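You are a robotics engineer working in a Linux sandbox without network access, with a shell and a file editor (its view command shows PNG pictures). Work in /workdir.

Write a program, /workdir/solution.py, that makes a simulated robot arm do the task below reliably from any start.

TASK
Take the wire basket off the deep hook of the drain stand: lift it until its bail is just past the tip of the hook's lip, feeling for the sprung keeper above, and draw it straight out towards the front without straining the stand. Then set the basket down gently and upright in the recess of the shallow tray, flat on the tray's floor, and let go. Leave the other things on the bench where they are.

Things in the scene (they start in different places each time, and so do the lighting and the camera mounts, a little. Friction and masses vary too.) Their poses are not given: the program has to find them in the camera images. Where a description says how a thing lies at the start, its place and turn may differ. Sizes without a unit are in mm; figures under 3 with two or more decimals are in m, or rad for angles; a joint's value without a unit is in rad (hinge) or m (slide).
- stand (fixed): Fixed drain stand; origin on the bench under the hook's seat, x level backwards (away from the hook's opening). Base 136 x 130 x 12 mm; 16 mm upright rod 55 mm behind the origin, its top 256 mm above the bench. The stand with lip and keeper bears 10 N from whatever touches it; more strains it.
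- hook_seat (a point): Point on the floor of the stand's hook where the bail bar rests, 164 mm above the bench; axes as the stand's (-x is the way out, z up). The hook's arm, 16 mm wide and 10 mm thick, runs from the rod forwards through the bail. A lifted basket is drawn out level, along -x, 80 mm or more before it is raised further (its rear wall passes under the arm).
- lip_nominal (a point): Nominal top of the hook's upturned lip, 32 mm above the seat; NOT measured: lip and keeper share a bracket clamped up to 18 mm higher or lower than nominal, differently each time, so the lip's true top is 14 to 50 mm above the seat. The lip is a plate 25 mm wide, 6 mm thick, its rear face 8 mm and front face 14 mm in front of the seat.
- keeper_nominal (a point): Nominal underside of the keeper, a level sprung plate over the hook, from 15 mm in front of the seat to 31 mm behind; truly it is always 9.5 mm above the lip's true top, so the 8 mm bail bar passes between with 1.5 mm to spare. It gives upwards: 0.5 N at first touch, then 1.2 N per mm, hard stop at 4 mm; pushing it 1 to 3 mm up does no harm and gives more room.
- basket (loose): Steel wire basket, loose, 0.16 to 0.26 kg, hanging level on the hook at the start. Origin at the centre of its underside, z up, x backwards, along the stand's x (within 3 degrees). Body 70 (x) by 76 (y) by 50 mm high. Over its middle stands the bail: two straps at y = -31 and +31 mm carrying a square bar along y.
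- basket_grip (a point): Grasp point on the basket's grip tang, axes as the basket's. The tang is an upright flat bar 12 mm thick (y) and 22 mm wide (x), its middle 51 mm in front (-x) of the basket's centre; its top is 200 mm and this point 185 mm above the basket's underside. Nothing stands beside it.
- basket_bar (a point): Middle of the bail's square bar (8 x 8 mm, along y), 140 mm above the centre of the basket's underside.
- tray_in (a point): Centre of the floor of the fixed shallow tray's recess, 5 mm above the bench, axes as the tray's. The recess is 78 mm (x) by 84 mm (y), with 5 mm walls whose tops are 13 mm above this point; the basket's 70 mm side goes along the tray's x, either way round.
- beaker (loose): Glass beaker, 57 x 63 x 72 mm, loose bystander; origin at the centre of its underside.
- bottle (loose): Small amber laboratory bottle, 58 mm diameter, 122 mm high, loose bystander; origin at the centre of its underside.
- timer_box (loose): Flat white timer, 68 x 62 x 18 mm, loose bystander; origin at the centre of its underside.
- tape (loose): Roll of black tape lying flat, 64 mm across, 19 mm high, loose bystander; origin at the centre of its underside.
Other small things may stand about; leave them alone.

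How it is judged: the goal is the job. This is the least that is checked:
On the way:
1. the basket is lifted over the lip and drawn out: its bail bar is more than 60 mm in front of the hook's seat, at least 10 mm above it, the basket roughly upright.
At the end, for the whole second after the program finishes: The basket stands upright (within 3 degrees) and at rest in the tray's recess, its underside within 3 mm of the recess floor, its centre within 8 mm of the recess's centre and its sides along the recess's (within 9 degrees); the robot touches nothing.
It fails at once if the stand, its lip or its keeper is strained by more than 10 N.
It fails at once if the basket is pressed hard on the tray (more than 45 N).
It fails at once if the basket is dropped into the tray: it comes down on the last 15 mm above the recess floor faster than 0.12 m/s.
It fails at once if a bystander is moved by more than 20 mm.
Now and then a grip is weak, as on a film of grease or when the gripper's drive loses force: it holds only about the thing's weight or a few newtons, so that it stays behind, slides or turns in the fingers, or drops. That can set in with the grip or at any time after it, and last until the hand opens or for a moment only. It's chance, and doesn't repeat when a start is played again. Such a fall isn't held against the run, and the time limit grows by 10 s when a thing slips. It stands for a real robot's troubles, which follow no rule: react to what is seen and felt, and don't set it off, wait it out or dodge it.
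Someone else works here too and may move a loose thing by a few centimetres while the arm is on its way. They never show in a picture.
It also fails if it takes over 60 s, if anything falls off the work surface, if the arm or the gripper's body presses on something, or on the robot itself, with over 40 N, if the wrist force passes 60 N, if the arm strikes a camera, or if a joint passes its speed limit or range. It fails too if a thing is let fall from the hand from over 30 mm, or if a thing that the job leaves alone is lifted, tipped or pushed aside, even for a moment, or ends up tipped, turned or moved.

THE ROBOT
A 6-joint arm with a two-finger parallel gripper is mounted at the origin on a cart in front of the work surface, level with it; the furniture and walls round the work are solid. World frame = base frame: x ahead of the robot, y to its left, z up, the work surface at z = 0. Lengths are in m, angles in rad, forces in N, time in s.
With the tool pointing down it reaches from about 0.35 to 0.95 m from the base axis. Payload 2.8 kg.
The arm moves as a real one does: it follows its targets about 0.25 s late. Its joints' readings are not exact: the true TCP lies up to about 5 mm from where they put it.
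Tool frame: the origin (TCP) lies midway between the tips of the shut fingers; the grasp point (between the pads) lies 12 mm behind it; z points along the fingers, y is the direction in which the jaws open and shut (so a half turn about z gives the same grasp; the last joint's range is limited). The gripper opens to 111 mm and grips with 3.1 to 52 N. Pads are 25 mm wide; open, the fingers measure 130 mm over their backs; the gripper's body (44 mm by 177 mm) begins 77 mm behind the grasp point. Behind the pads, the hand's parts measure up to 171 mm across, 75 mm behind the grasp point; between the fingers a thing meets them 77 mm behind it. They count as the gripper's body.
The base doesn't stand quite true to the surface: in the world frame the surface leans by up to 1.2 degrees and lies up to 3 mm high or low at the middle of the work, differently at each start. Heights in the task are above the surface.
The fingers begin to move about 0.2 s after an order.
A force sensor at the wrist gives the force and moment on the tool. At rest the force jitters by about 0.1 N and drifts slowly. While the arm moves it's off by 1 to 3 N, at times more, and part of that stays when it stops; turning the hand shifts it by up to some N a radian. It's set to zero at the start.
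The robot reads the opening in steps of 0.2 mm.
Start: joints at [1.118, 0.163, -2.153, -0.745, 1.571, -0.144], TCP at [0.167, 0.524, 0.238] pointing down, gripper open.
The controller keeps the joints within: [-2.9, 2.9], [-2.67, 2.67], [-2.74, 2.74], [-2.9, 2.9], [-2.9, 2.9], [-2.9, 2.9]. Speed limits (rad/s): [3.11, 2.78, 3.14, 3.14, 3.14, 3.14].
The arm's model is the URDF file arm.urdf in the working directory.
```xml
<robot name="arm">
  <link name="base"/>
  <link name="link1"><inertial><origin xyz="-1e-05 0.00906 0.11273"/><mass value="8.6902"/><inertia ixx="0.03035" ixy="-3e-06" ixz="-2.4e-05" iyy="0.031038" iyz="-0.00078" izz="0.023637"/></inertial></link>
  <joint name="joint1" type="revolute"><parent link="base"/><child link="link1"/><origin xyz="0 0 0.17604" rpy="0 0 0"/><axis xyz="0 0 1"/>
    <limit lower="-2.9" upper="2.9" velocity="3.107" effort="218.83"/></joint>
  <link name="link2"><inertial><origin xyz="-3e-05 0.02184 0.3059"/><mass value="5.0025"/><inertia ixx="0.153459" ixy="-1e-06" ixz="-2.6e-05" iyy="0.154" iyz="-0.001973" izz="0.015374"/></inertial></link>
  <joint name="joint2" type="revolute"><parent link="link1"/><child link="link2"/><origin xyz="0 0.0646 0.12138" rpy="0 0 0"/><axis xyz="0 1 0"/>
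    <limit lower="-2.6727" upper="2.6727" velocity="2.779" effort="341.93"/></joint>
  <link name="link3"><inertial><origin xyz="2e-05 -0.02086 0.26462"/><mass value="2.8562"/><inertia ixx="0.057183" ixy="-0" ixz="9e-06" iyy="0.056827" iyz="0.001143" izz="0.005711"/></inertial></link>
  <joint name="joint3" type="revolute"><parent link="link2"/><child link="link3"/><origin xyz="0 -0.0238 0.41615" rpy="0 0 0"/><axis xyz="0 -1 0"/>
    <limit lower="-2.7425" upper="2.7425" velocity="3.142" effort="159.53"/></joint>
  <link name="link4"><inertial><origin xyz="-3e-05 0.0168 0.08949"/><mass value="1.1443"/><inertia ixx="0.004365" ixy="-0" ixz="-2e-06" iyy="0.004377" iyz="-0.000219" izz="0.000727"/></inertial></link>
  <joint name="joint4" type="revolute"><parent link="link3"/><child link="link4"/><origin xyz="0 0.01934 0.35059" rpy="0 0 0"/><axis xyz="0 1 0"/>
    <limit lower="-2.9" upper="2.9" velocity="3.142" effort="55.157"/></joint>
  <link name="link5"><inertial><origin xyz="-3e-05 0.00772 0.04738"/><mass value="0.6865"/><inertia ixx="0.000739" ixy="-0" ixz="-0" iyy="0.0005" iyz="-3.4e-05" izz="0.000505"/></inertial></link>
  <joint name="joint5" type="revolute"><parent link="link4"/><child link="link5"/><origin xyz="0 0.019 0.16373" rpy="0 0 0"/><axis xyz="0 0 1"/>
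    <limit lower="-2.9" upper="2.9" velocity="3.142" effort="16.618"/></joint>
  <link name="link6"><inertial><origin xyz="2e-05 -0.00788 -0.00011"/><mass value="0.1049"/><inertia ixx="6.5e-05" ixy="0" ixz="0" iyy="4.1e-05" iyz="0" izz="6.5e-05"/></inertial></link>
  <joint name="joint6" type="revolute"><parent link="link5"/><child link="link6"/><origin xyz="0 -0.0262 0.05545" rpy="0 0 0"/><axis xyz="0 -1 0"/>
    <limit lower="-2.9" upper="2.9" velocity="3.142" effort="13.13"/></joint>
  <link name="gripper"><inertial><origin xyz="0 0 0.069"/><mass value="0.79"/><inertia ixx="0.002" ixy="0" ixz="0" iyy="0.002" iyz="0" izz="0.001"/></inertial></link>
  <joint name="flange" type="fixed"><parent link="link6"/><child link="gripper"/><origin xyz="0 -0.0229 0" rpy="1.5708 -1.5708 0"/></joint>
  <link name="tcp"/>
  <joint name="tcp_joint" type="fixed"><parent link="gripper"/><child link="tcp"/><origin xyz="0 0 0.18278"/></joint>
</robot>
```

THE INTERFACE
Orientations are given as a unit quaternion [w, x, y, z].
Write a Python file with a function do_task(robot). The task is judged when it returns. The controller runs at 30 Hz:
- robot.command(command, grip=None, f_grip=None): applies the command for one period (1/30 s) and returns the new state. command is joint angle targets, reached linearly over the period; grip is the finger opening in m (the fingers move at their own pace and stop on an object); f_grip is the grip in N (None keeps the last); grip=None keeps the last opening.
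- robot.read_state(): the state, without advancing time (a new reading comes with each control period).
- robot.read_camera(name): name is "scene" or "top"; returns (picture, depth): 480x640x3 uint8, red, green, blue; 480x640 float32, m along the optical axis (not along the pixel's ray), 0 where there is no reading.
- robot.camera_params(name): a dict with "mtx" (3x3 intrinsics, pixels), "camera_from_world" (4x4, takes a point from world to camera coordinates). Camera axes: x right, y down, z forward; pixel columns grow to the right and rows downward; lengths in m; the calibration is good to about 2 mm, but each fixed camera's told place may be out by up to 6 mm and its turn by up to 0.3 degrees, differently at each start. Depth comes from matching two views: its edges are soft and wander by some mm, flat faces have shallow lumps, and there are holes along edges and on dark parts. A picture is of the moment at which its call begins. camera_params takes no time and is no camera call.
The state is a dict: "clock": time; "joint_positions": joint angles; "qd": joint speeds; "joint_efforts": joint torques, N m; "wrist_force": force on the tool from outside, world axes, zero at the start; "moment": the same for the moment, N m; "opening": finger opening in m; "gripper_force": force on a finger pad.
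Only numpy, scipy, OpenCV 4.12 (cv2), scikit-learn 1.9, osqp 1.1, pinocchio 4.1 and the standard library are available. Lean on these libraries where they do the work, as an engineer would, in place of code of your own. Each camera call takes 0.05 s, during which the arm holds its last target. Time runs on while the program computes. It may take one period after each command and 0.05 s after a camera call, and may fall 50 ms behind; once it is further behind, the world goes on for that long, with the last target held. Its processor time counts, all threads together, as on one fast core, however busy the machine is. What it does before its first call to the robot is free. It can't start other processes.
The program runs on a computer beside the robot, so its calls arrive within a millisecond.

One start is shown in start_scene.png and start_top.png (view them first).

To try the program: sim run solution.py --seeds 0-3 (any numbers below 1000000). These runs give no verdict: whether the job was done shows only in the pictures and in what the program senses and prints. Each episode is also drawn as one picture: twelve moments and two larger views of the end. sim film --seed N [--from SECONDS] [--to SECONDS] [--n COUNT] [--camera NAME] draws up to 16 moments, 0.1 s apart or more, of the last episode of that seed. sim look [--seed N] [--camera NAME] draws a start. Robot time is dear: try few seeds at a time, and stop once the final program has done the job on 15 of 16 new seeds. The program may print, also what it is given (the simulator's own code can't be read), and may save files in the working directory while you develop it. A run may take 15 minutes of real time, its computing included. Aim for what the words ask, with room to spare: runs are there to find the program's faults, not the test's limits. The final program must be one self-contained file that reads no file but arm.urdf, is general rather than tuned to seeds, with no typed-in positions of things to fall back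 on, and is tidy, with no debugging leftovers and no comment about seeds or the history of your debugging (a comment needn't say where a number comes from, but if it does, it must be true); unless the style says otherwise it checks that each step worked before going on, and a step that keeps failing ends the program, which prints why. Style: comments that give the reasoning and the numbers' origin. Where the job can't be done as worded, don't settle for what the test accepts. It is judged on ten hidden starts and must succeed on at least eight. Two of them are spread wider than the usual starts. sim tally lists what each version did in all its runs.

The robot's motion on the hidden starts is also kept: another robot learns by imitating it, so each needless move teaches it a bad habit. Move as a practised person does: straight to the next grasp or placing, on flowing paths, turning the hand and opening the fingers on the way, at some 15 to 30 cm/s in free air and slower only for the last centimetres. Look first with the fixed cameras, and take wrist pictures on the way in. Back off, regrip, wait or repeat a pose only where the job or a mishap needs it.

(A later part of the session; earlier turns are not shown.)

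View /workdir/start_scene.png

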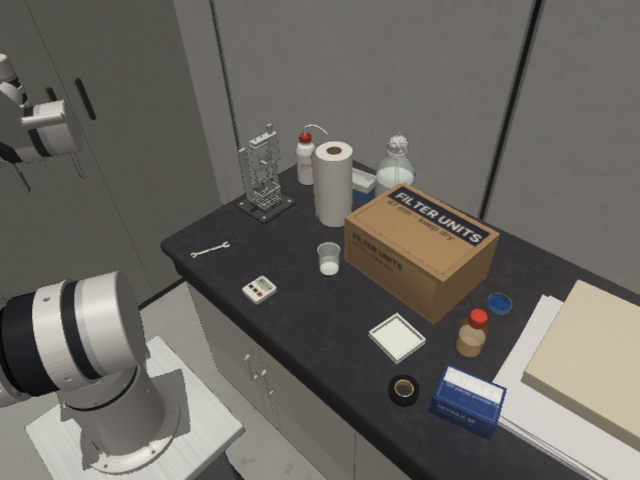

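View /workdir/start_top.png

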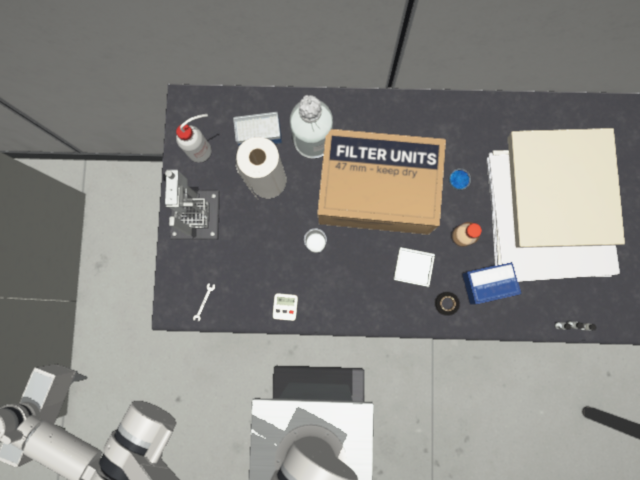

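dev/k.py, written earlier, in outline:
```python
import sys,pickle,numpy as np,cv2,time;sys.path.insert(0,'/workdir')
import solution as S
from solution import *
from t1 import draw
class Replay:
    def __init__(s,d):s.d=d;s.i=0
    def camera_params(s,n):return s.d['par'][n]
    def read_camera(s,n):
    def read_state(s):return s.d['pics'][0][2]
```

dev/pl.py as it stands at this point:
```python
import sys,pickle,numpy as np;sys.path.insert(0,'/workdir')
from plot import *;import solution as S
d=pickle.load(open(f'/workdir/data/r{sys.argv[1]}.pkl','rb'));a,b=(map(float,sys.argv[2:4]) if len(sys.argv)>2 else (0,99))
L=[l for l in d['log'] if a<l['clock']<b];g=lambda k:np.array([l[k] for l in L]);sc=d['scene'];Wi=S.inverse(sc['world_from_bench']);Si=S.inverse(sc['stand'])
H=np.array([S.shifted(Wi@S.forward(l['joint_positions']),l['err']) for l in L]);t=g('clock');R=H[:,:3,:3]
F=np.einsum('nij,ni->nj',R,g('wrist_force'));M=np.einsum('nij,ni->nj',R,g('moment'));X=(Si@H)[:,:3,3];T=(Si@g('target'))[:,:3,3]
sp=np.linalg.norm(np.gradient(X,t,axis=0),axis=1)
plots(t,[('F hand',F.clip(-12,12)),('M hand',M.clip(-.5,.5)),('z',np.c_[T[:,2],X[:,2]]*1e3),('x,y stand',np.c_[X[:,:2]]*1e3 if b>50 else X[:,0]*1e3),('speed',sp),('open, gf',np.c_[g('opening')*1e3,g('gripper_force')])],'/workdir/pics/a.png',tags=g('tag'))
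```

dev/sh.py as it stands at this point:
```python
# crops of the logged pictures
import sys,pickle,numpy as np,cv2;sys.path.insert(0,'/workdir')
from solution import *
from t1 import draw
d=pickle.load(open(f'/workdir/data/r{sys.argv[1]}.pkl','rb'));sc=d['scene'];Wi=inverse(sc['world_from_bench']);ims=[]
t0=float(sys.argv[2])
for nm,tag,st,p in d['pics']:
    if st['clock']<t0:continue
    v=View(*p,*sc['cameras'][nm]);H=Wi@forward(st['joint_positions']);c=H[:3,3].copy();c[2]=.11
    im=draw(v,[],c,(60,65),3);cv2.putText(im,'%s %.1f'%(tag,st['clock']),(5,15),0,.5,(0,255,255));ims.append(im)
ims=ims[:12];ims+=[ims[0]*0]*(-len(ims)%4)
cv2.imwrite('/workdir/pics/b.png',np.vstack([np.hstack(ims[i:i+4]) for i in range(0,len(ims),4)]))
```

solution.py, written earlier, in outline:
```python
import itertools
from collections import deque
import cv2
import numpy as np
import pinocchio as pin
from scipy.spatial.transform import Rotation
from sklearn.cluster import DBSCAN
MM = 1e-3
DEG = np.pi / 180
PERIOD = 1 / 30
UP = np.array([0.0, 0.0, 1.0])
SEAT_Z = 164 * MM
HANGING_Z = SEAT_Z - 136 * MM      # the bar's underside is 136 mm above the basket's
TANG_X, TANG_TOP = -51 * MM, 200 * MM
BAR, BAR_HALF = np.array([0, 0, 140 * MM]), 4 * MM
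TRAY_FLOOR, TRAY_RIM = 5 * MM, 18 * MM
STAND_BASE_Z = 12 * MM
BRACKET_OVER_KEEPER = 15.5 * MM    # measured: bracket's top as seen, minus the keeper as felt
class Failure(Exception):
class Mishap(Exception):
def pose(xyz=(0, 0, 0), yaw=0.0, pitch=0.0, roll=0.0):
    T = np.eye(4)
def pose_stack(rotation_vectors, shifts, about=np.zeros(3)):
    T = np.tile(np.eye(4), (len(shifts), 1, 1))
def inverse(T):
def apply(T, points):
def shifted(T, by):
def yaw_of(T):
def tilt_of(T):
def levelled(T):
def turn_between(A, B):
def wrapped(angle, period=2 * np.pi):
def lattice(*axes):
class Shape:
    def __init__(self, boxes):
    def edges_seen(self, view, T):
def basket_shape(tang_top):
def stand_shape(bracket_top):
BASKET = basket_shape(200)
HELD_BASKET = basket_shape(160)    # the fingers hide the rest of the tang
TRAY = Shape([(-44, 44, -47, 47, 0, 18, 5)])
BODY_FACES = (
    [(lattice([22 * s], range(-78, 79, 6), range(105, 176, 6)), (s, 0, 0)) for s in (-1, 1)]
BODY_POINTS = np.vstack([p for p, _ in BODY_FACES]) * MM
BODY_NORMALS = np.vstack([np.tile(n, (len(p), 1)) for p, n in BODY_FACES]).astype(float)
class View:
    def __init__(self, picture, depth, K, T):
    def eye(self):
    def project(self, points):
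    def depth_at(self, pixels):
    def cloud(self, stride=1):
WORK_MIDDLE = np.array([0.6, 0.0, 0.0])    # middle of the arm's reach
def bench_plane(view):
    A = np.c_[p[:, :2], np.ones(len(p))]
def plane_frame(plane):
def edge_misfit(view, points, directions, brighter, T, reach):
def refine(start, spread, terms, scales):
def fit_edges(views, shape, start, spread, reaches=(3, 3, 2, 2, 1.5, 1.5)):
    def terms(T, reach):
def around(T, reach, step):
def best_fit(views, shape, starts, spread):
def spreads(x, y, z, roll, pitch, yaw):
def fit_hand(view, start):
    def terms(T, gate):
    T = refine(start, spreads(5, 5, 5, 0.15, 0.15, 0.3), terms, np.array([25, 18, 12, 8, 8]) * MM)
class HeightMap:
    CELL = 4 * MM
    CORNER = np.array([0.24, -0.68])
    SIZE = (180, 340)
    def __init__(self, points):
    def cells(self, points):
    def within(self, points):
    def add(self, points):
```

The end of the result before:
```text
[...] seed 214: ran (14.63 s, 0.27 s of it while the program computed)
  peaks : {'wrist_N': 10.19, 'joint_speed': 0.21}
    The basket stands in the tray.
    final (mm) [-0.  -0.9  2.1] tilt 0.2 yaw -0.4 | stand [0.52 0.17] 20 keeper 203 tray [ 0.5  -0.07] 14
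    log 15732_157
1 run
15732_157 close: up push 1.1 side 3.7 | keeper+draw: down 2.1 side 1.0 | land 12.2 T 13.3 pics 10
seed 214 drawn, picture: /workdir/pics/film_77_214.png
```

```bash
cd /workdir/dev && python - <<'E'
import pickle,sys;sys.path.insert(0,'/workdir')
import solution as S
from k import Replay
log,pics=pickle.load(open('../data/salv214.pk','rb'));d=pickle.load(open('../data/r15732_157.pkl','rb'))
d2=dict(log=log,pics=pics,par=d['par']);sc=S.Scene(Replay(d2))
d2['scene']={k:v for k,v in vars(sc).items() if k not in('robot','heights')}
pickle.dump(d2,open('../data/r214.pkl','wb'))
print(sc.keeper_z,d['scene']['keeper_z'],sc.stand[:3,3],d['scene']['stand'][:3,3])
E
python pl.py 214 3 14; cp ../pics/a.png ../pics/c.png;python pl.py 214 17 33; python sh.py 214 5
```

View /workdir/pics/c.png

View /workdir/pics/a.png

View /workdir/pics/b.png

```text
0.20267938569272986 0.20267938569272986 [ 0.52  0.17 -0.  ] [ 0.52  0.17 -0.  ]
```

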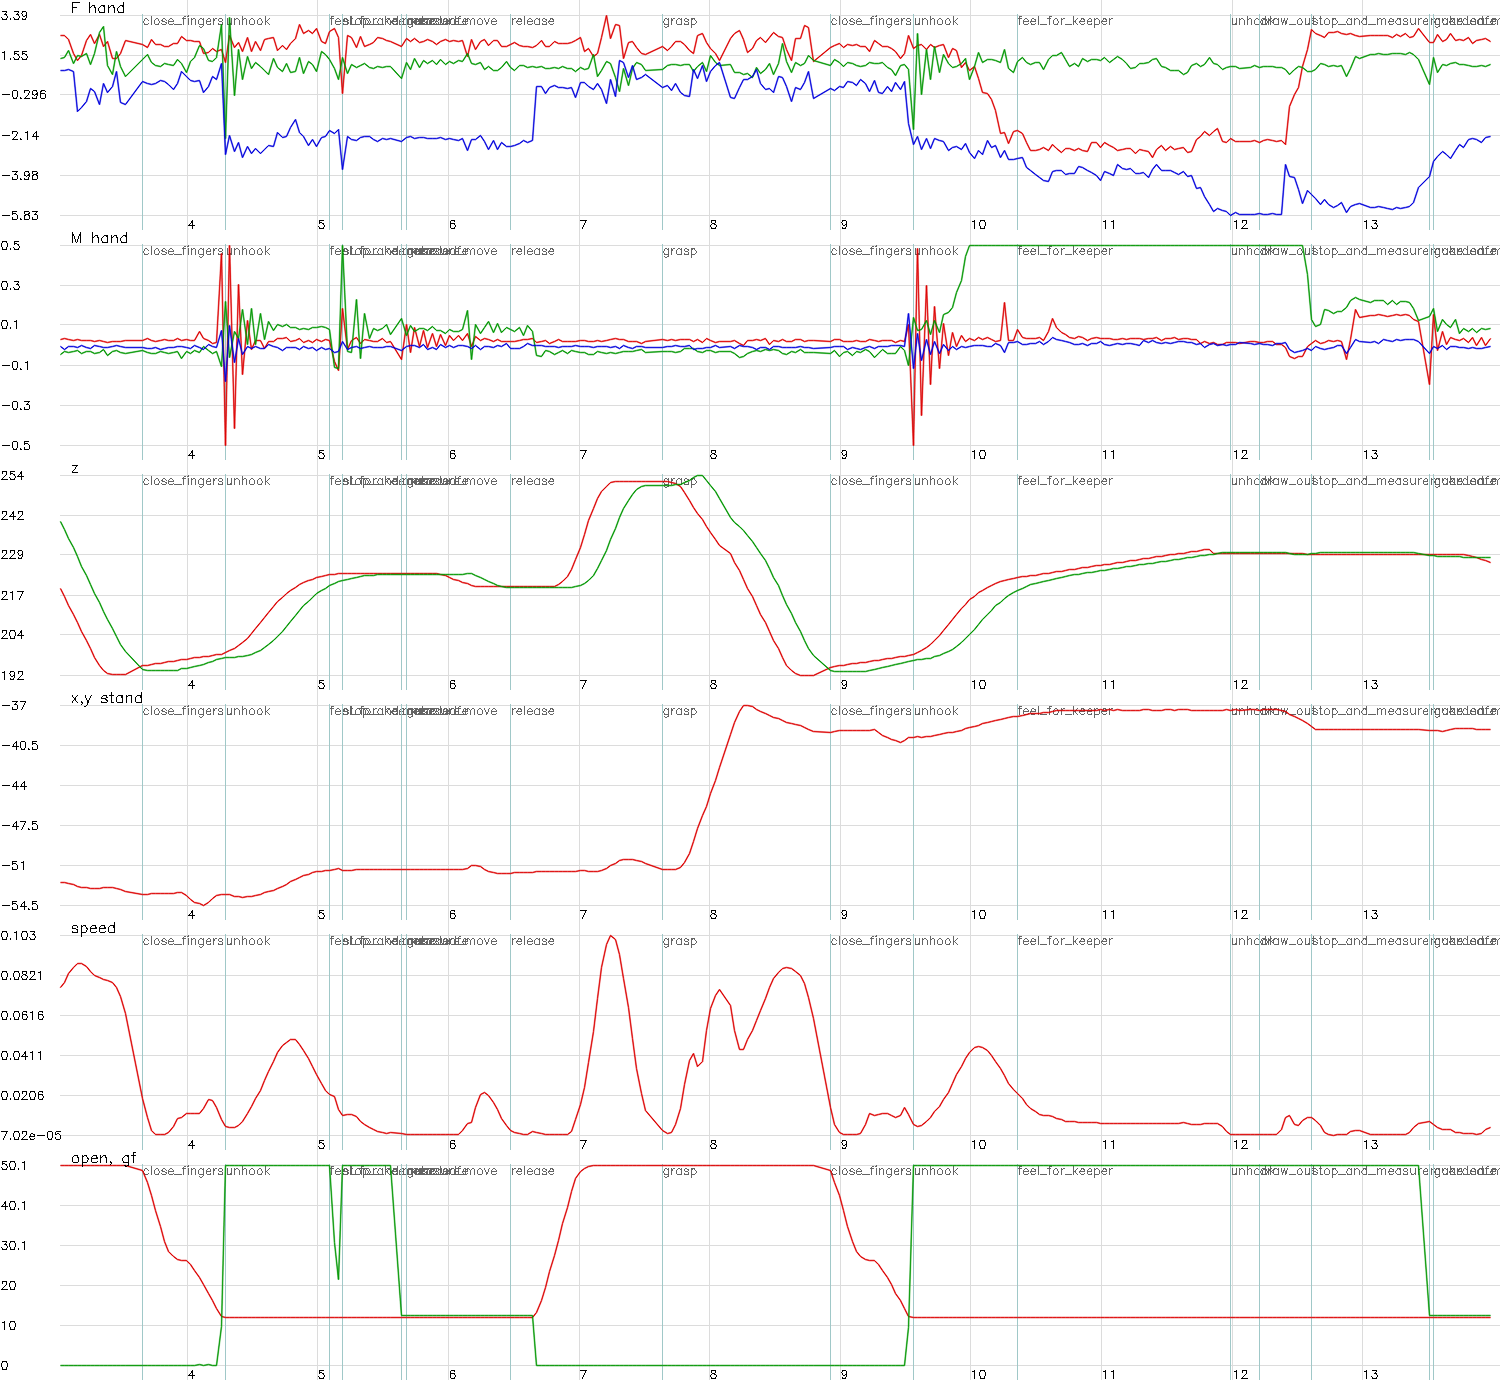

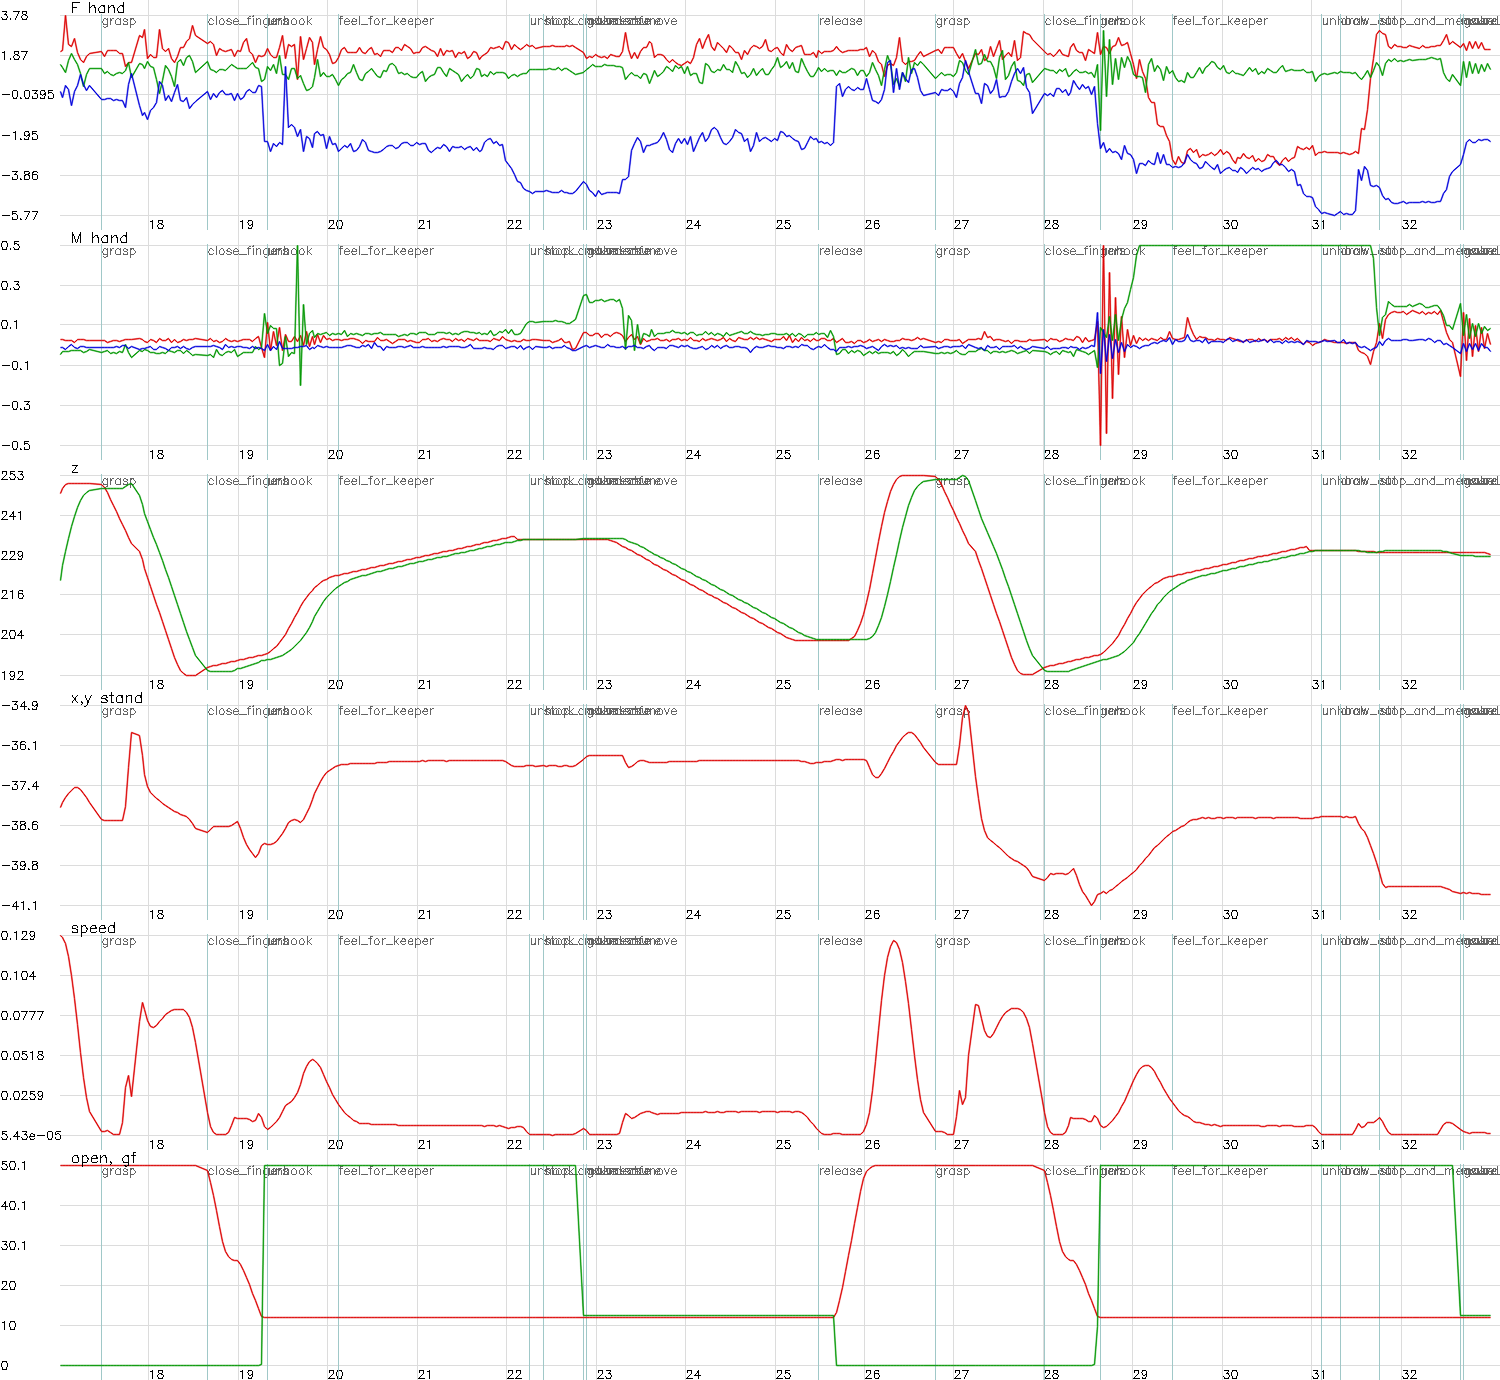

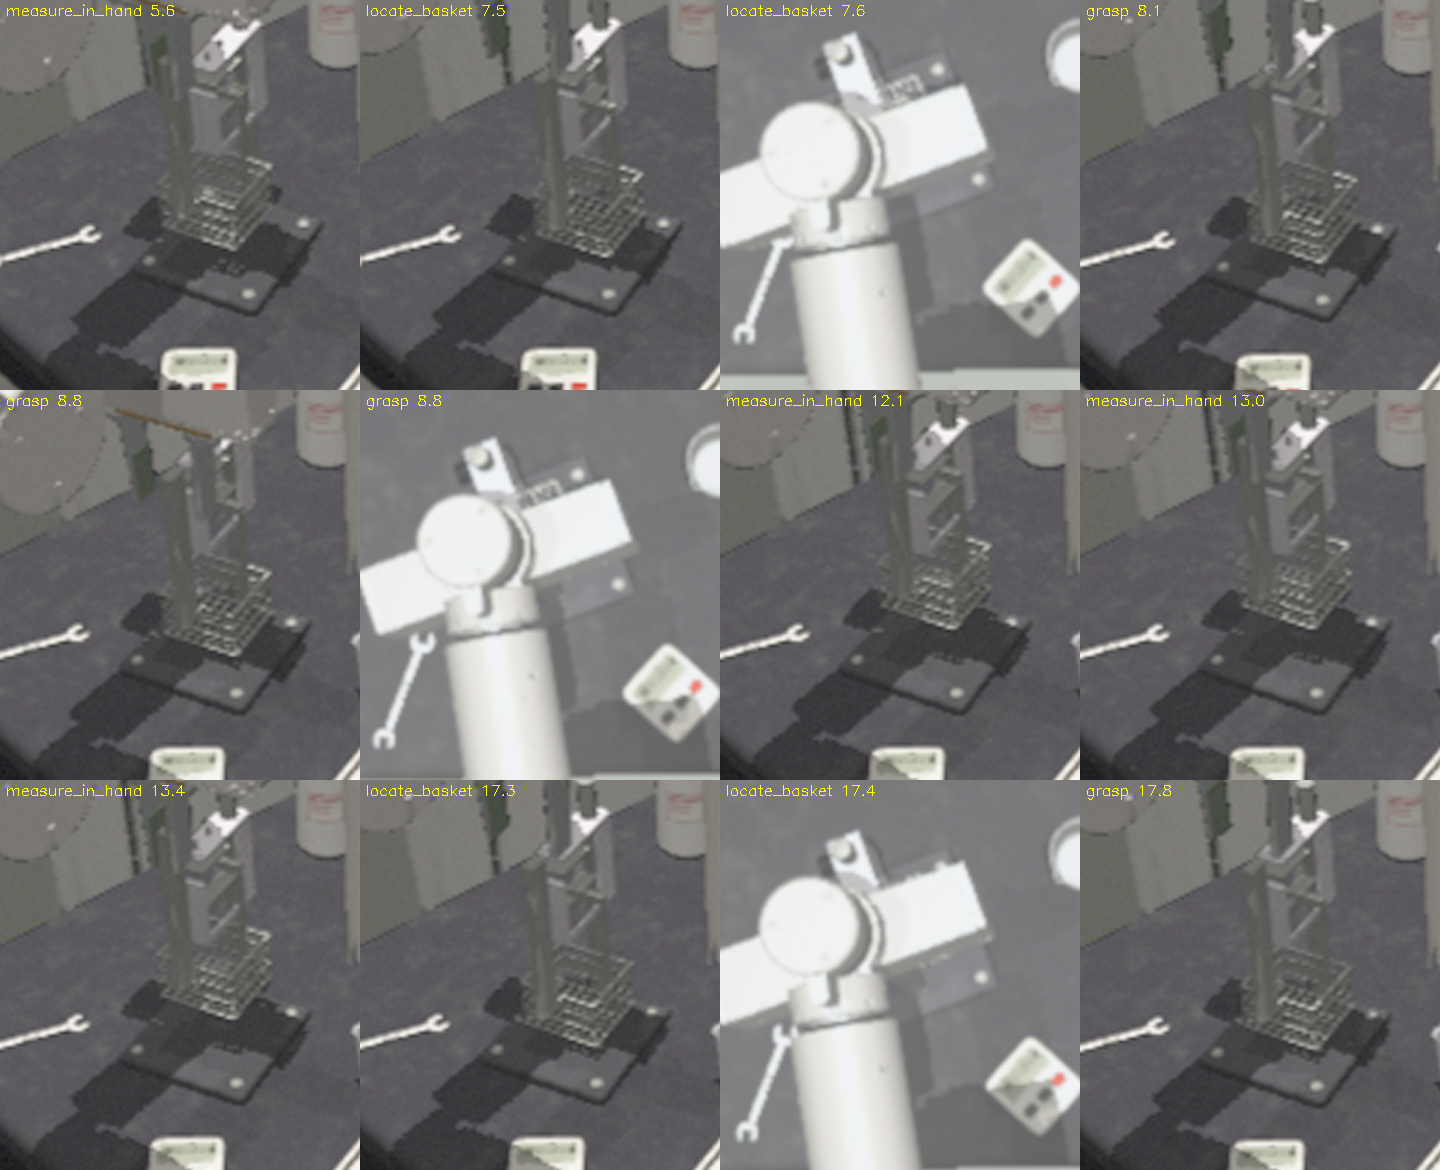

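```bash
cd /workdir/dev && python pl.py 15647_974 3.5 30; cp ../pics/a.png ../pics/c.png; python pl.py 15632_975 3.5 16; cat > mv.py <<'E'
from k import *
for n in sys.argv[1:]:
    d=pickle.load(open(f'/workdir/data/r{n}.pkl','rb'));J=Job(Replay(d));sc=J.scene;P=d['pics']
    G=[p for p in P if p[1]=='grasp' and p[0]=='scene'];V=[View(*G[0][3],*sc.cameras['scene'])]
    A=around(J.basket,40,5);s=depth_support(V,A);B=sc.find_on_hook(V[0])
    V0=[View(*P[0][3],*sc.cameras['scene'])]
    print(n,'here %.2f (first look %.2f) best %.2f at'%(depth_support(V,J.basket[None])[0],depth_support(V0,J.basket[None])[0],s.max()),(inverse(sc.stand)@A[s.argmax()])[:3,3]*1e3,'start',(inverse(sc.stand)@J.basket)[:3,3]*1e3,'refit',None if B is None else (inverse(sc.stand)@B)[:3,3]*1e3)
    if n==sys.argv[1]:
        c=apply(J.basket,np.array([-.02,0,.1]));cv2.imwrite('../pics/b.png',np.vstack([np.hstack([draw(v[0],m,c,(50,60),5) for v in(V0,V)]) for m in([],[(BASKET,J.basket)])]))
E
python mv.py 15642_972 15634_971 15632_975 15647_974 15650_21 15732_157 15559_842 15564_845 15563_846 15560_849
```

View /workdir/pics/c.png

View /workdir/pics/a.png

View /workdir/pics/b.png

```text
15642_972 here 0.16 (first look 0.16) best 0.62 at [-4.77  8.77 28.  ] start [-1.81 -2.   28.  ] refit [-1.43  7.32 28.  ]
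15634_971 here 0.43 (first look 0.47) best 0.57 at [-5.51  1.41 28.  ] start [-0.58  0.56 28.  ] refit [-2.32  3.25 28.  ]
15632_975 here 0.49 (first look 0.52) best 0.56 at [-3.38 -8.34 28.  ] start [-2.01 -3.53 28.  ] refit [-2.25 -4.83 28.  ]
15647_974 here 0.56 (first look 0.60) best 0.56 at [-0.72  3.23 28.  ] start [-0.72  3.23 28.  ] refit [ 0.48  4.72 28.  ]
15650_21 here 0.49 (first look 0.51) best 0.59 at [-2.51 -8.59 28.  ] start [-0.96 -3.84 28.  ] refit [ 0.22 -5.74 28.  ]
15732_157 here 0.62 (first look 0.63) best 0.62 at [-2.44  2.59 28.  ] start [-2.44  2.59 28.  ] refit [-1.91  3.64 28.  ]
15559_842 here 0.48 (first look 0.45) best 0.64 at [-5.38 -3.55 28.  ] start [ 0.66  0.12 28.  ] refit [-1.3  -2.77 28.  ]
15564_845 here 0.63 (first look 0.60) best 0.63 at [-0.08  0.62 28.  ] start [-0.08  0.62 28.  ] refit [-1.29 -0.27 28.  ]
15563_846 here 0.62 (first look 0.63) best 0.65 at [-4.76 -9.11 28.  ] start [ 0.22 -4.09 28.  ] refit [-0.19 -4.7  28.  ]
15560_849 here 0.68 (first look 0.64) best 0.68 at [-0.33  1.74 28.  ] start [-0.33  1.74 28.  ] refit [ 0.1   1.33 28.  ]
```

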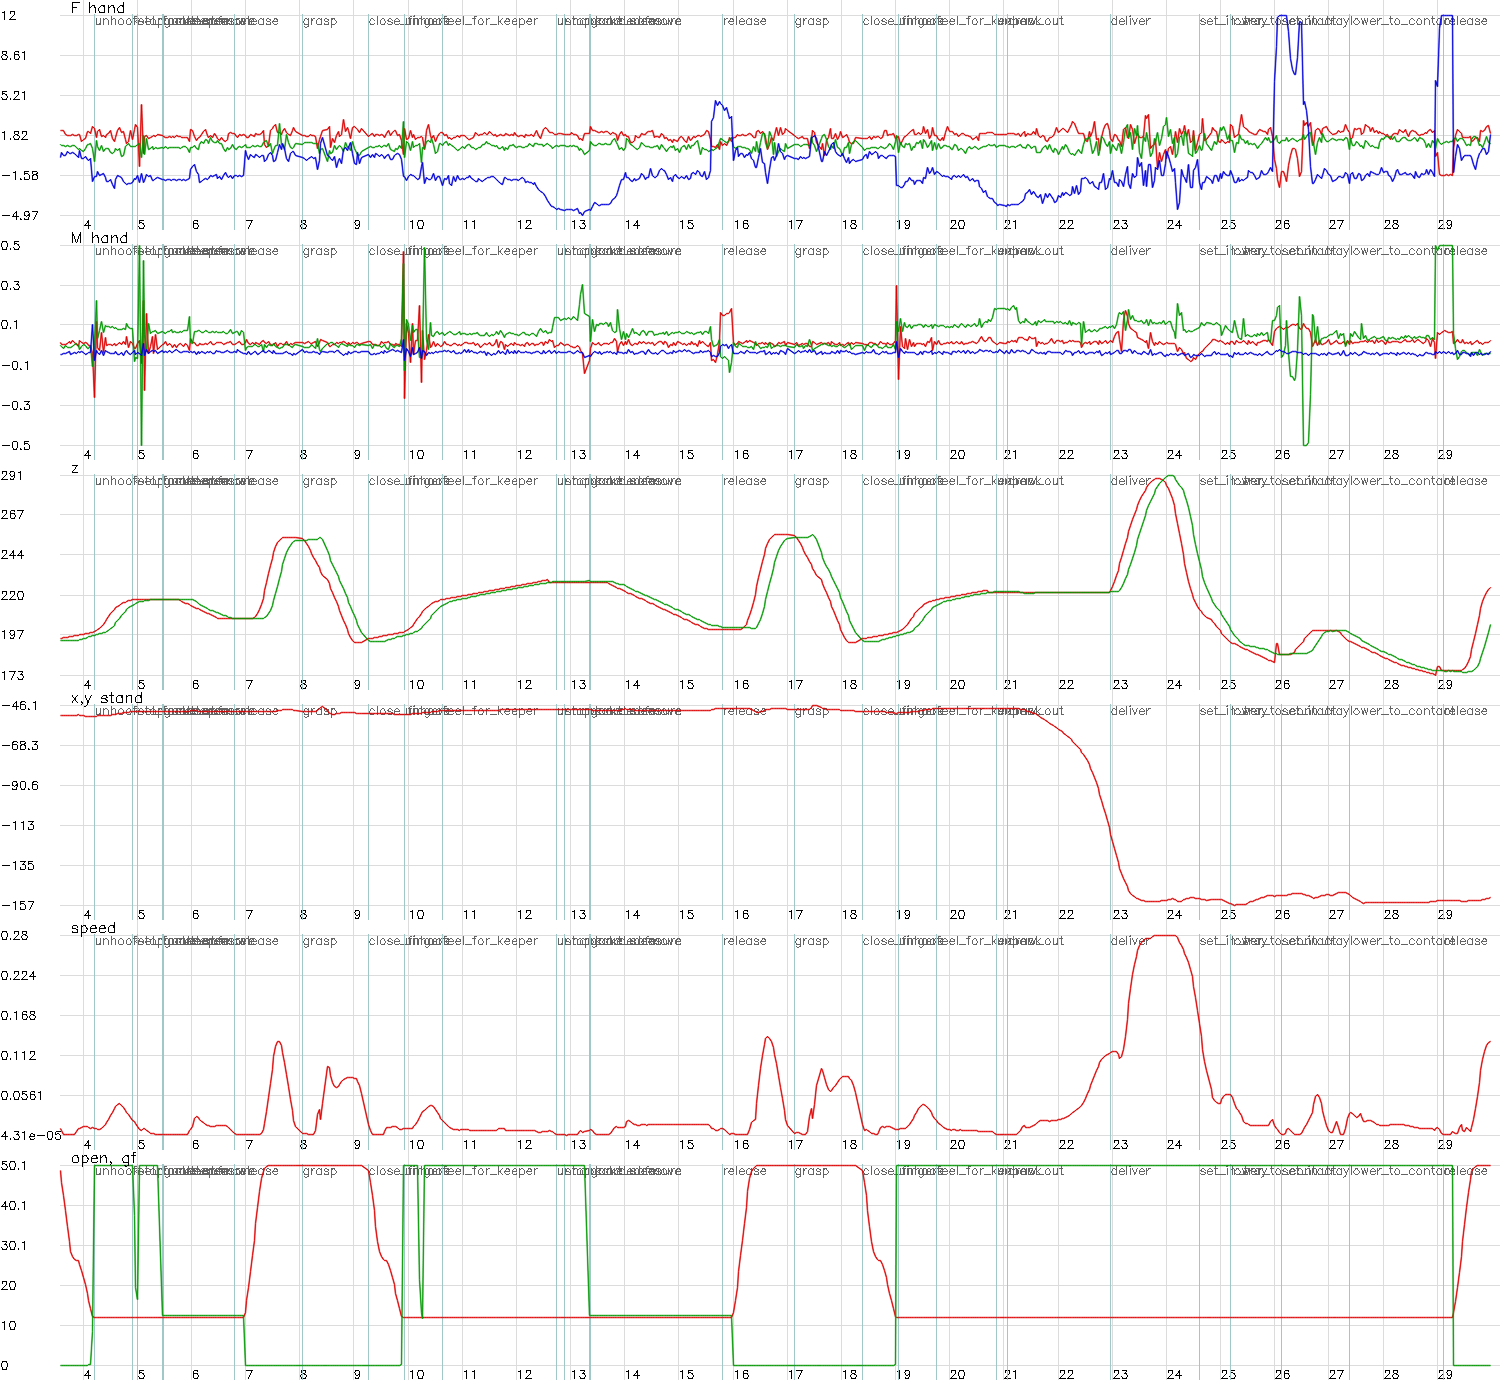

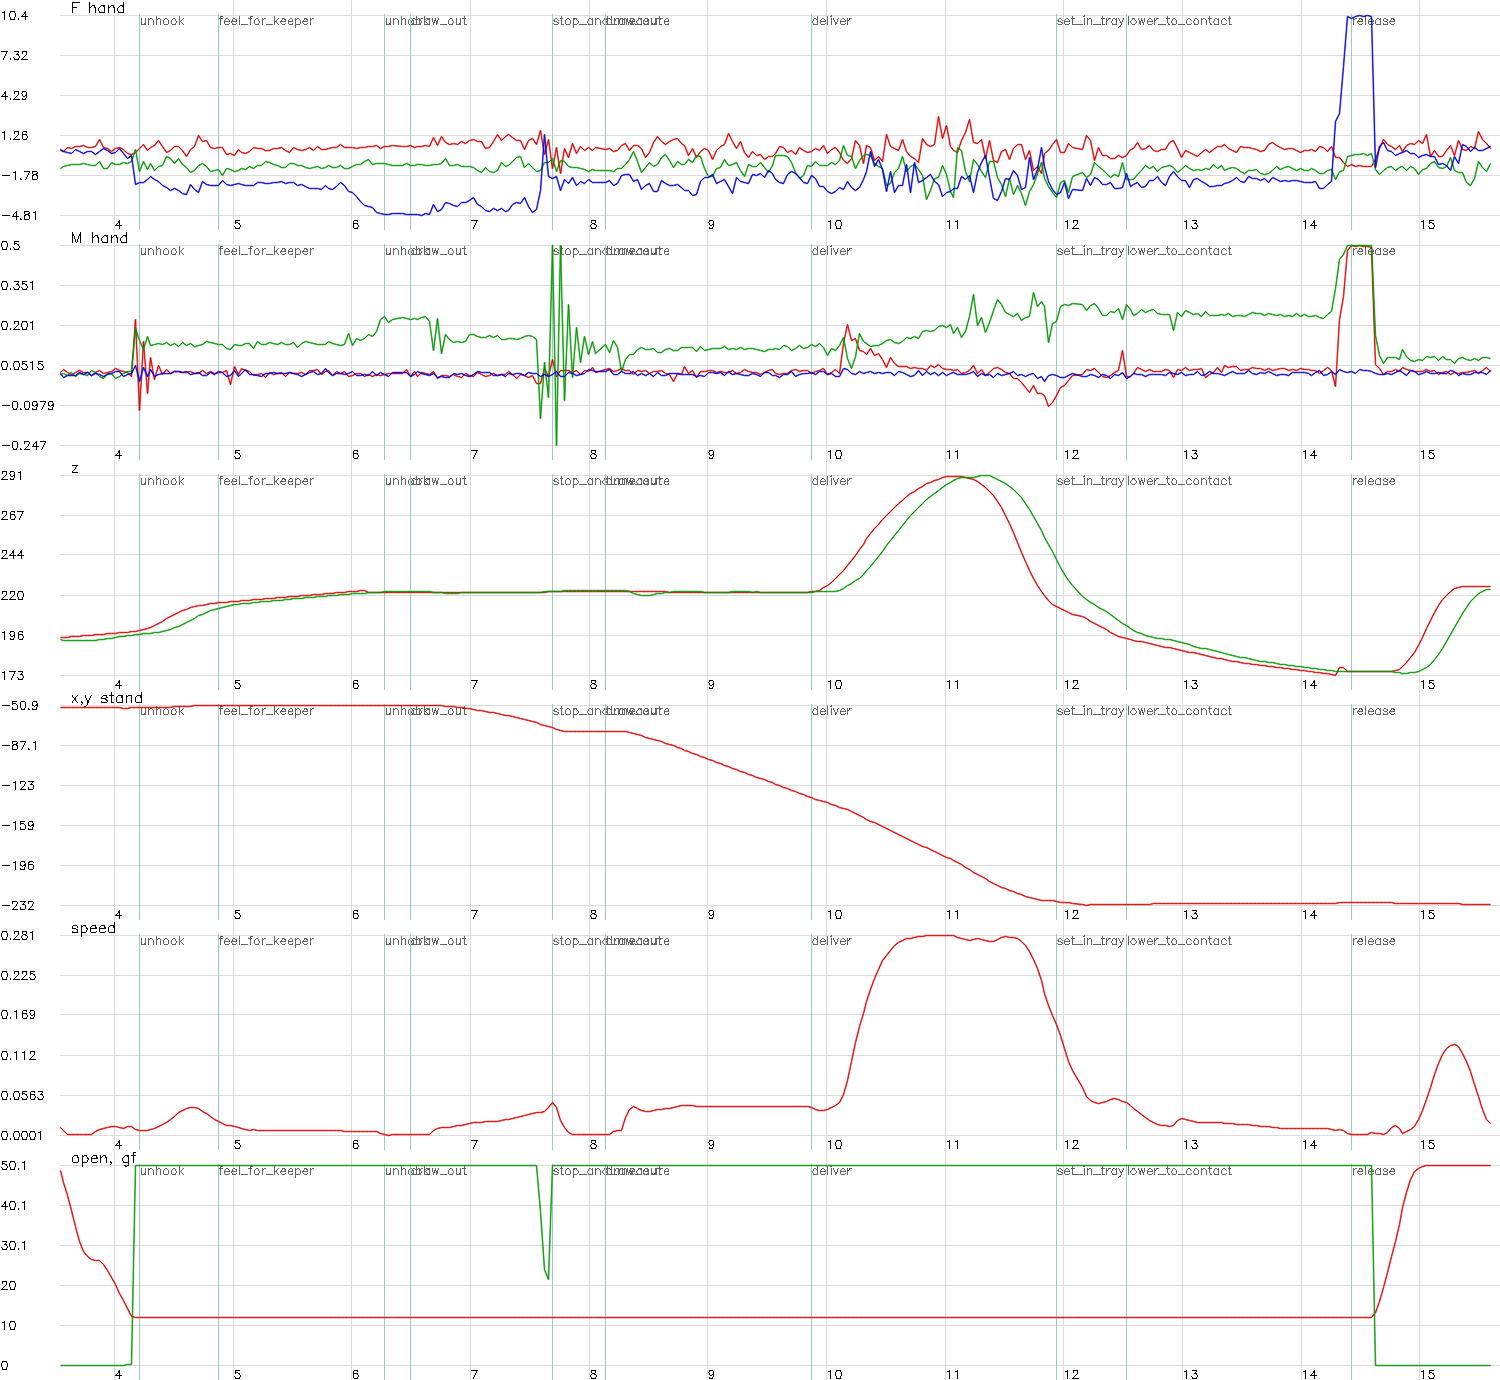

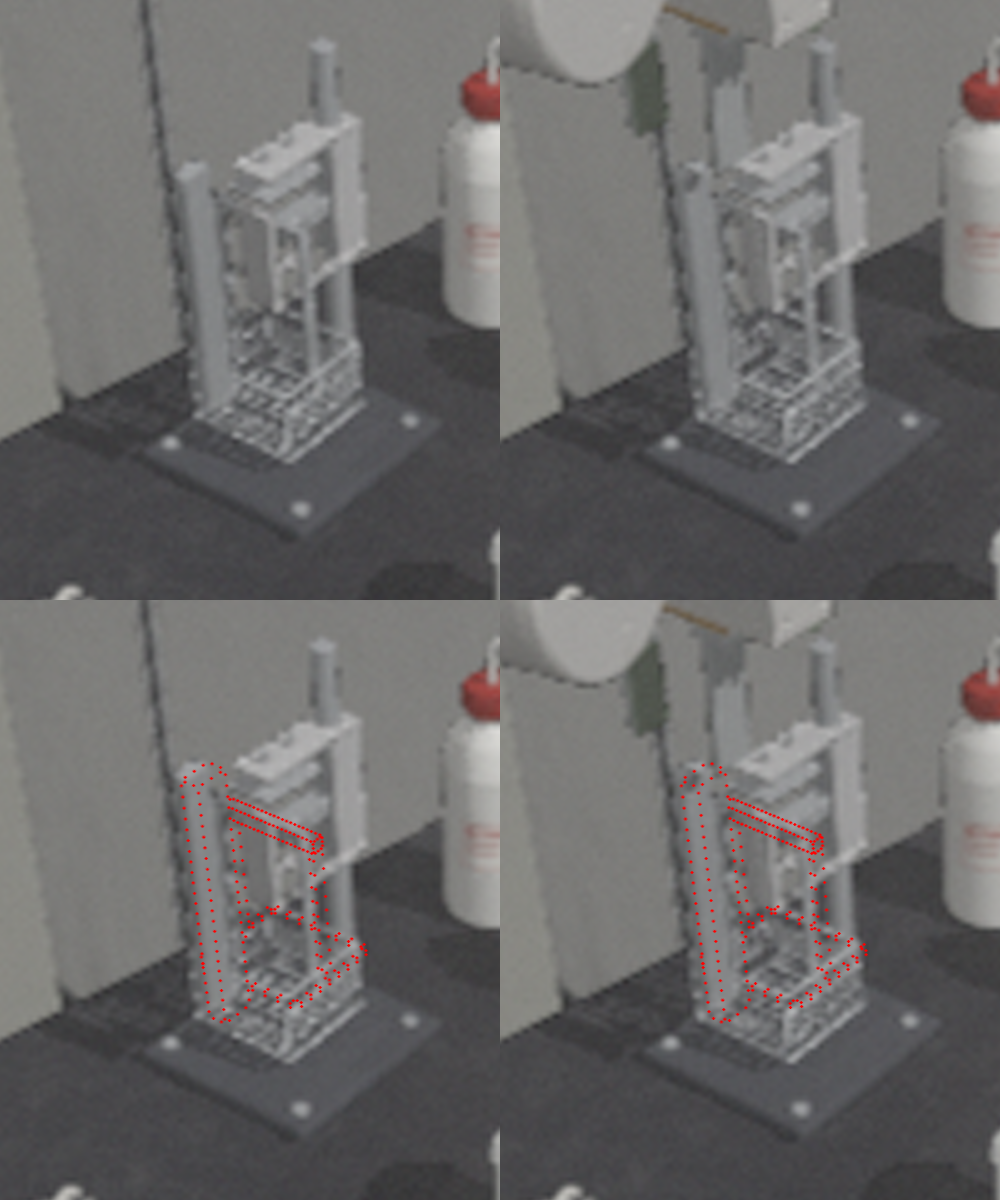

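```bash
cd /workdir/dev && cat > rim.py <<'E'
from k import *
d=pickle.load(open(f'/workdir/data/r{sys.argv[1]}.pkl','rb'));sc=d['scene'];Wi=inverse(sc['world_from_bench']);L=d['log'];ims=[]
for nm,tag,st,p in d['pics']:
    if tag not in('measure_in_hand','locate_basket') or nm!='scene':continue
    v=View(*p,*sc['cameras'][nm]);H=Wi@forward(st['joint_positions'])
    pre=[l for l in L if l['clock']<=st['clock']][-1];post=([l for l in L if l['clock']>st['clock']] or [pre])[:12][-1]
    seen=fit_hand(v,shifted(H,pre['err']))
    f=lambda T:None if T is None else np.r_[T[:3,3]*1e3,pin.rpy.matrixToRpy(T[:3,:3])/DEG]
    print('%.1f'%st['clock'],pre['tag'],'err',pre['err']*1e3,'seen',(seen-H)[:3,3]*1e3,f(pre['in_hand']),f(post['in_hand']))
    if st['clock']>float(sys.argv[2]):
        B=seen@post['in_hand'] if post['in_hand'] is not None else None
        ims.append(np.vstack([draw(v,m,sc['tray'][:3,3]+.09*UP,(45,60),5) for m in([],[(TRAY,sc['tray'])]+([(HELD_BASKET,B)] if B is not None else []))]))
cv2.imwrite('../pics/b.png',np.hstack(ims))
E
python rim.py 15647_974 24
```

View /workdir/pics/b.png

```text
5.4 stop_and_measure err [ 3.11 -0.43  1.84] seen [ 3.84 -0.14 -0.08] [  51.96    0.   -168.06    0.     -0.      0.  ] [  34.16   -0.47 -175.16    0.19    6.6    -0.15]
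7.9 release err [ 3.11 -0.43  1.84] seen [ 1.83 -1.68  1.45] None None
12.8 unhook err [ 1.47 -1.21  1.97] seen [ 2.8  -1.44 -0.96] [  52.3     0.   -168.17    0.     -0.      0.  ] [  52.3     0.   -168.17    0.     -0.      0.  ]
13.3 stop_and_measure err [ 1.47 -1.21  1.97] seen [ 2.93 -1.41 -0.57] [  52.3     0.   -168.17    0.     -0.      0.  ] [  26.76   -0.39 -169.25    0.01    8.49    0.04]
17.0 release err [ 1.47 -1.21  1.97] seen [ 1.96 -1.71  0.78] None None
20.9 unhook err [ 1.71 -1.43  2.1 ] seen [ 1.94 -1.49 -0.04] [  52.02    0.   -168.16    0.     -0.      0.  ] [  52.02    0.   -168.16    0.     -0.      0.  ]
24.7 set_in_tray err [ 1.71 -1.43  2.1 ] seen [ 1.97 -1.32  1.  ] [  52.02    0.   -168.16    0.     -0.      0.  ] [  57.39   -0.24 -167.95   -0.01   -2.     -0.36]
27.1 set_in_tray err [ 1.97 -1.32  1.  ] seen [ 3.64 -2.36  1.31] [  57.39   -0.24 -167.95   -0.01   -2.     -0.36] [  57.05   -0.2  -168.08   -0.01   -2.68   -0.61]
30.2 release err [ 3.64 -2.36  1.31] seen [ 2.41 -2.05  0.72] None None
```

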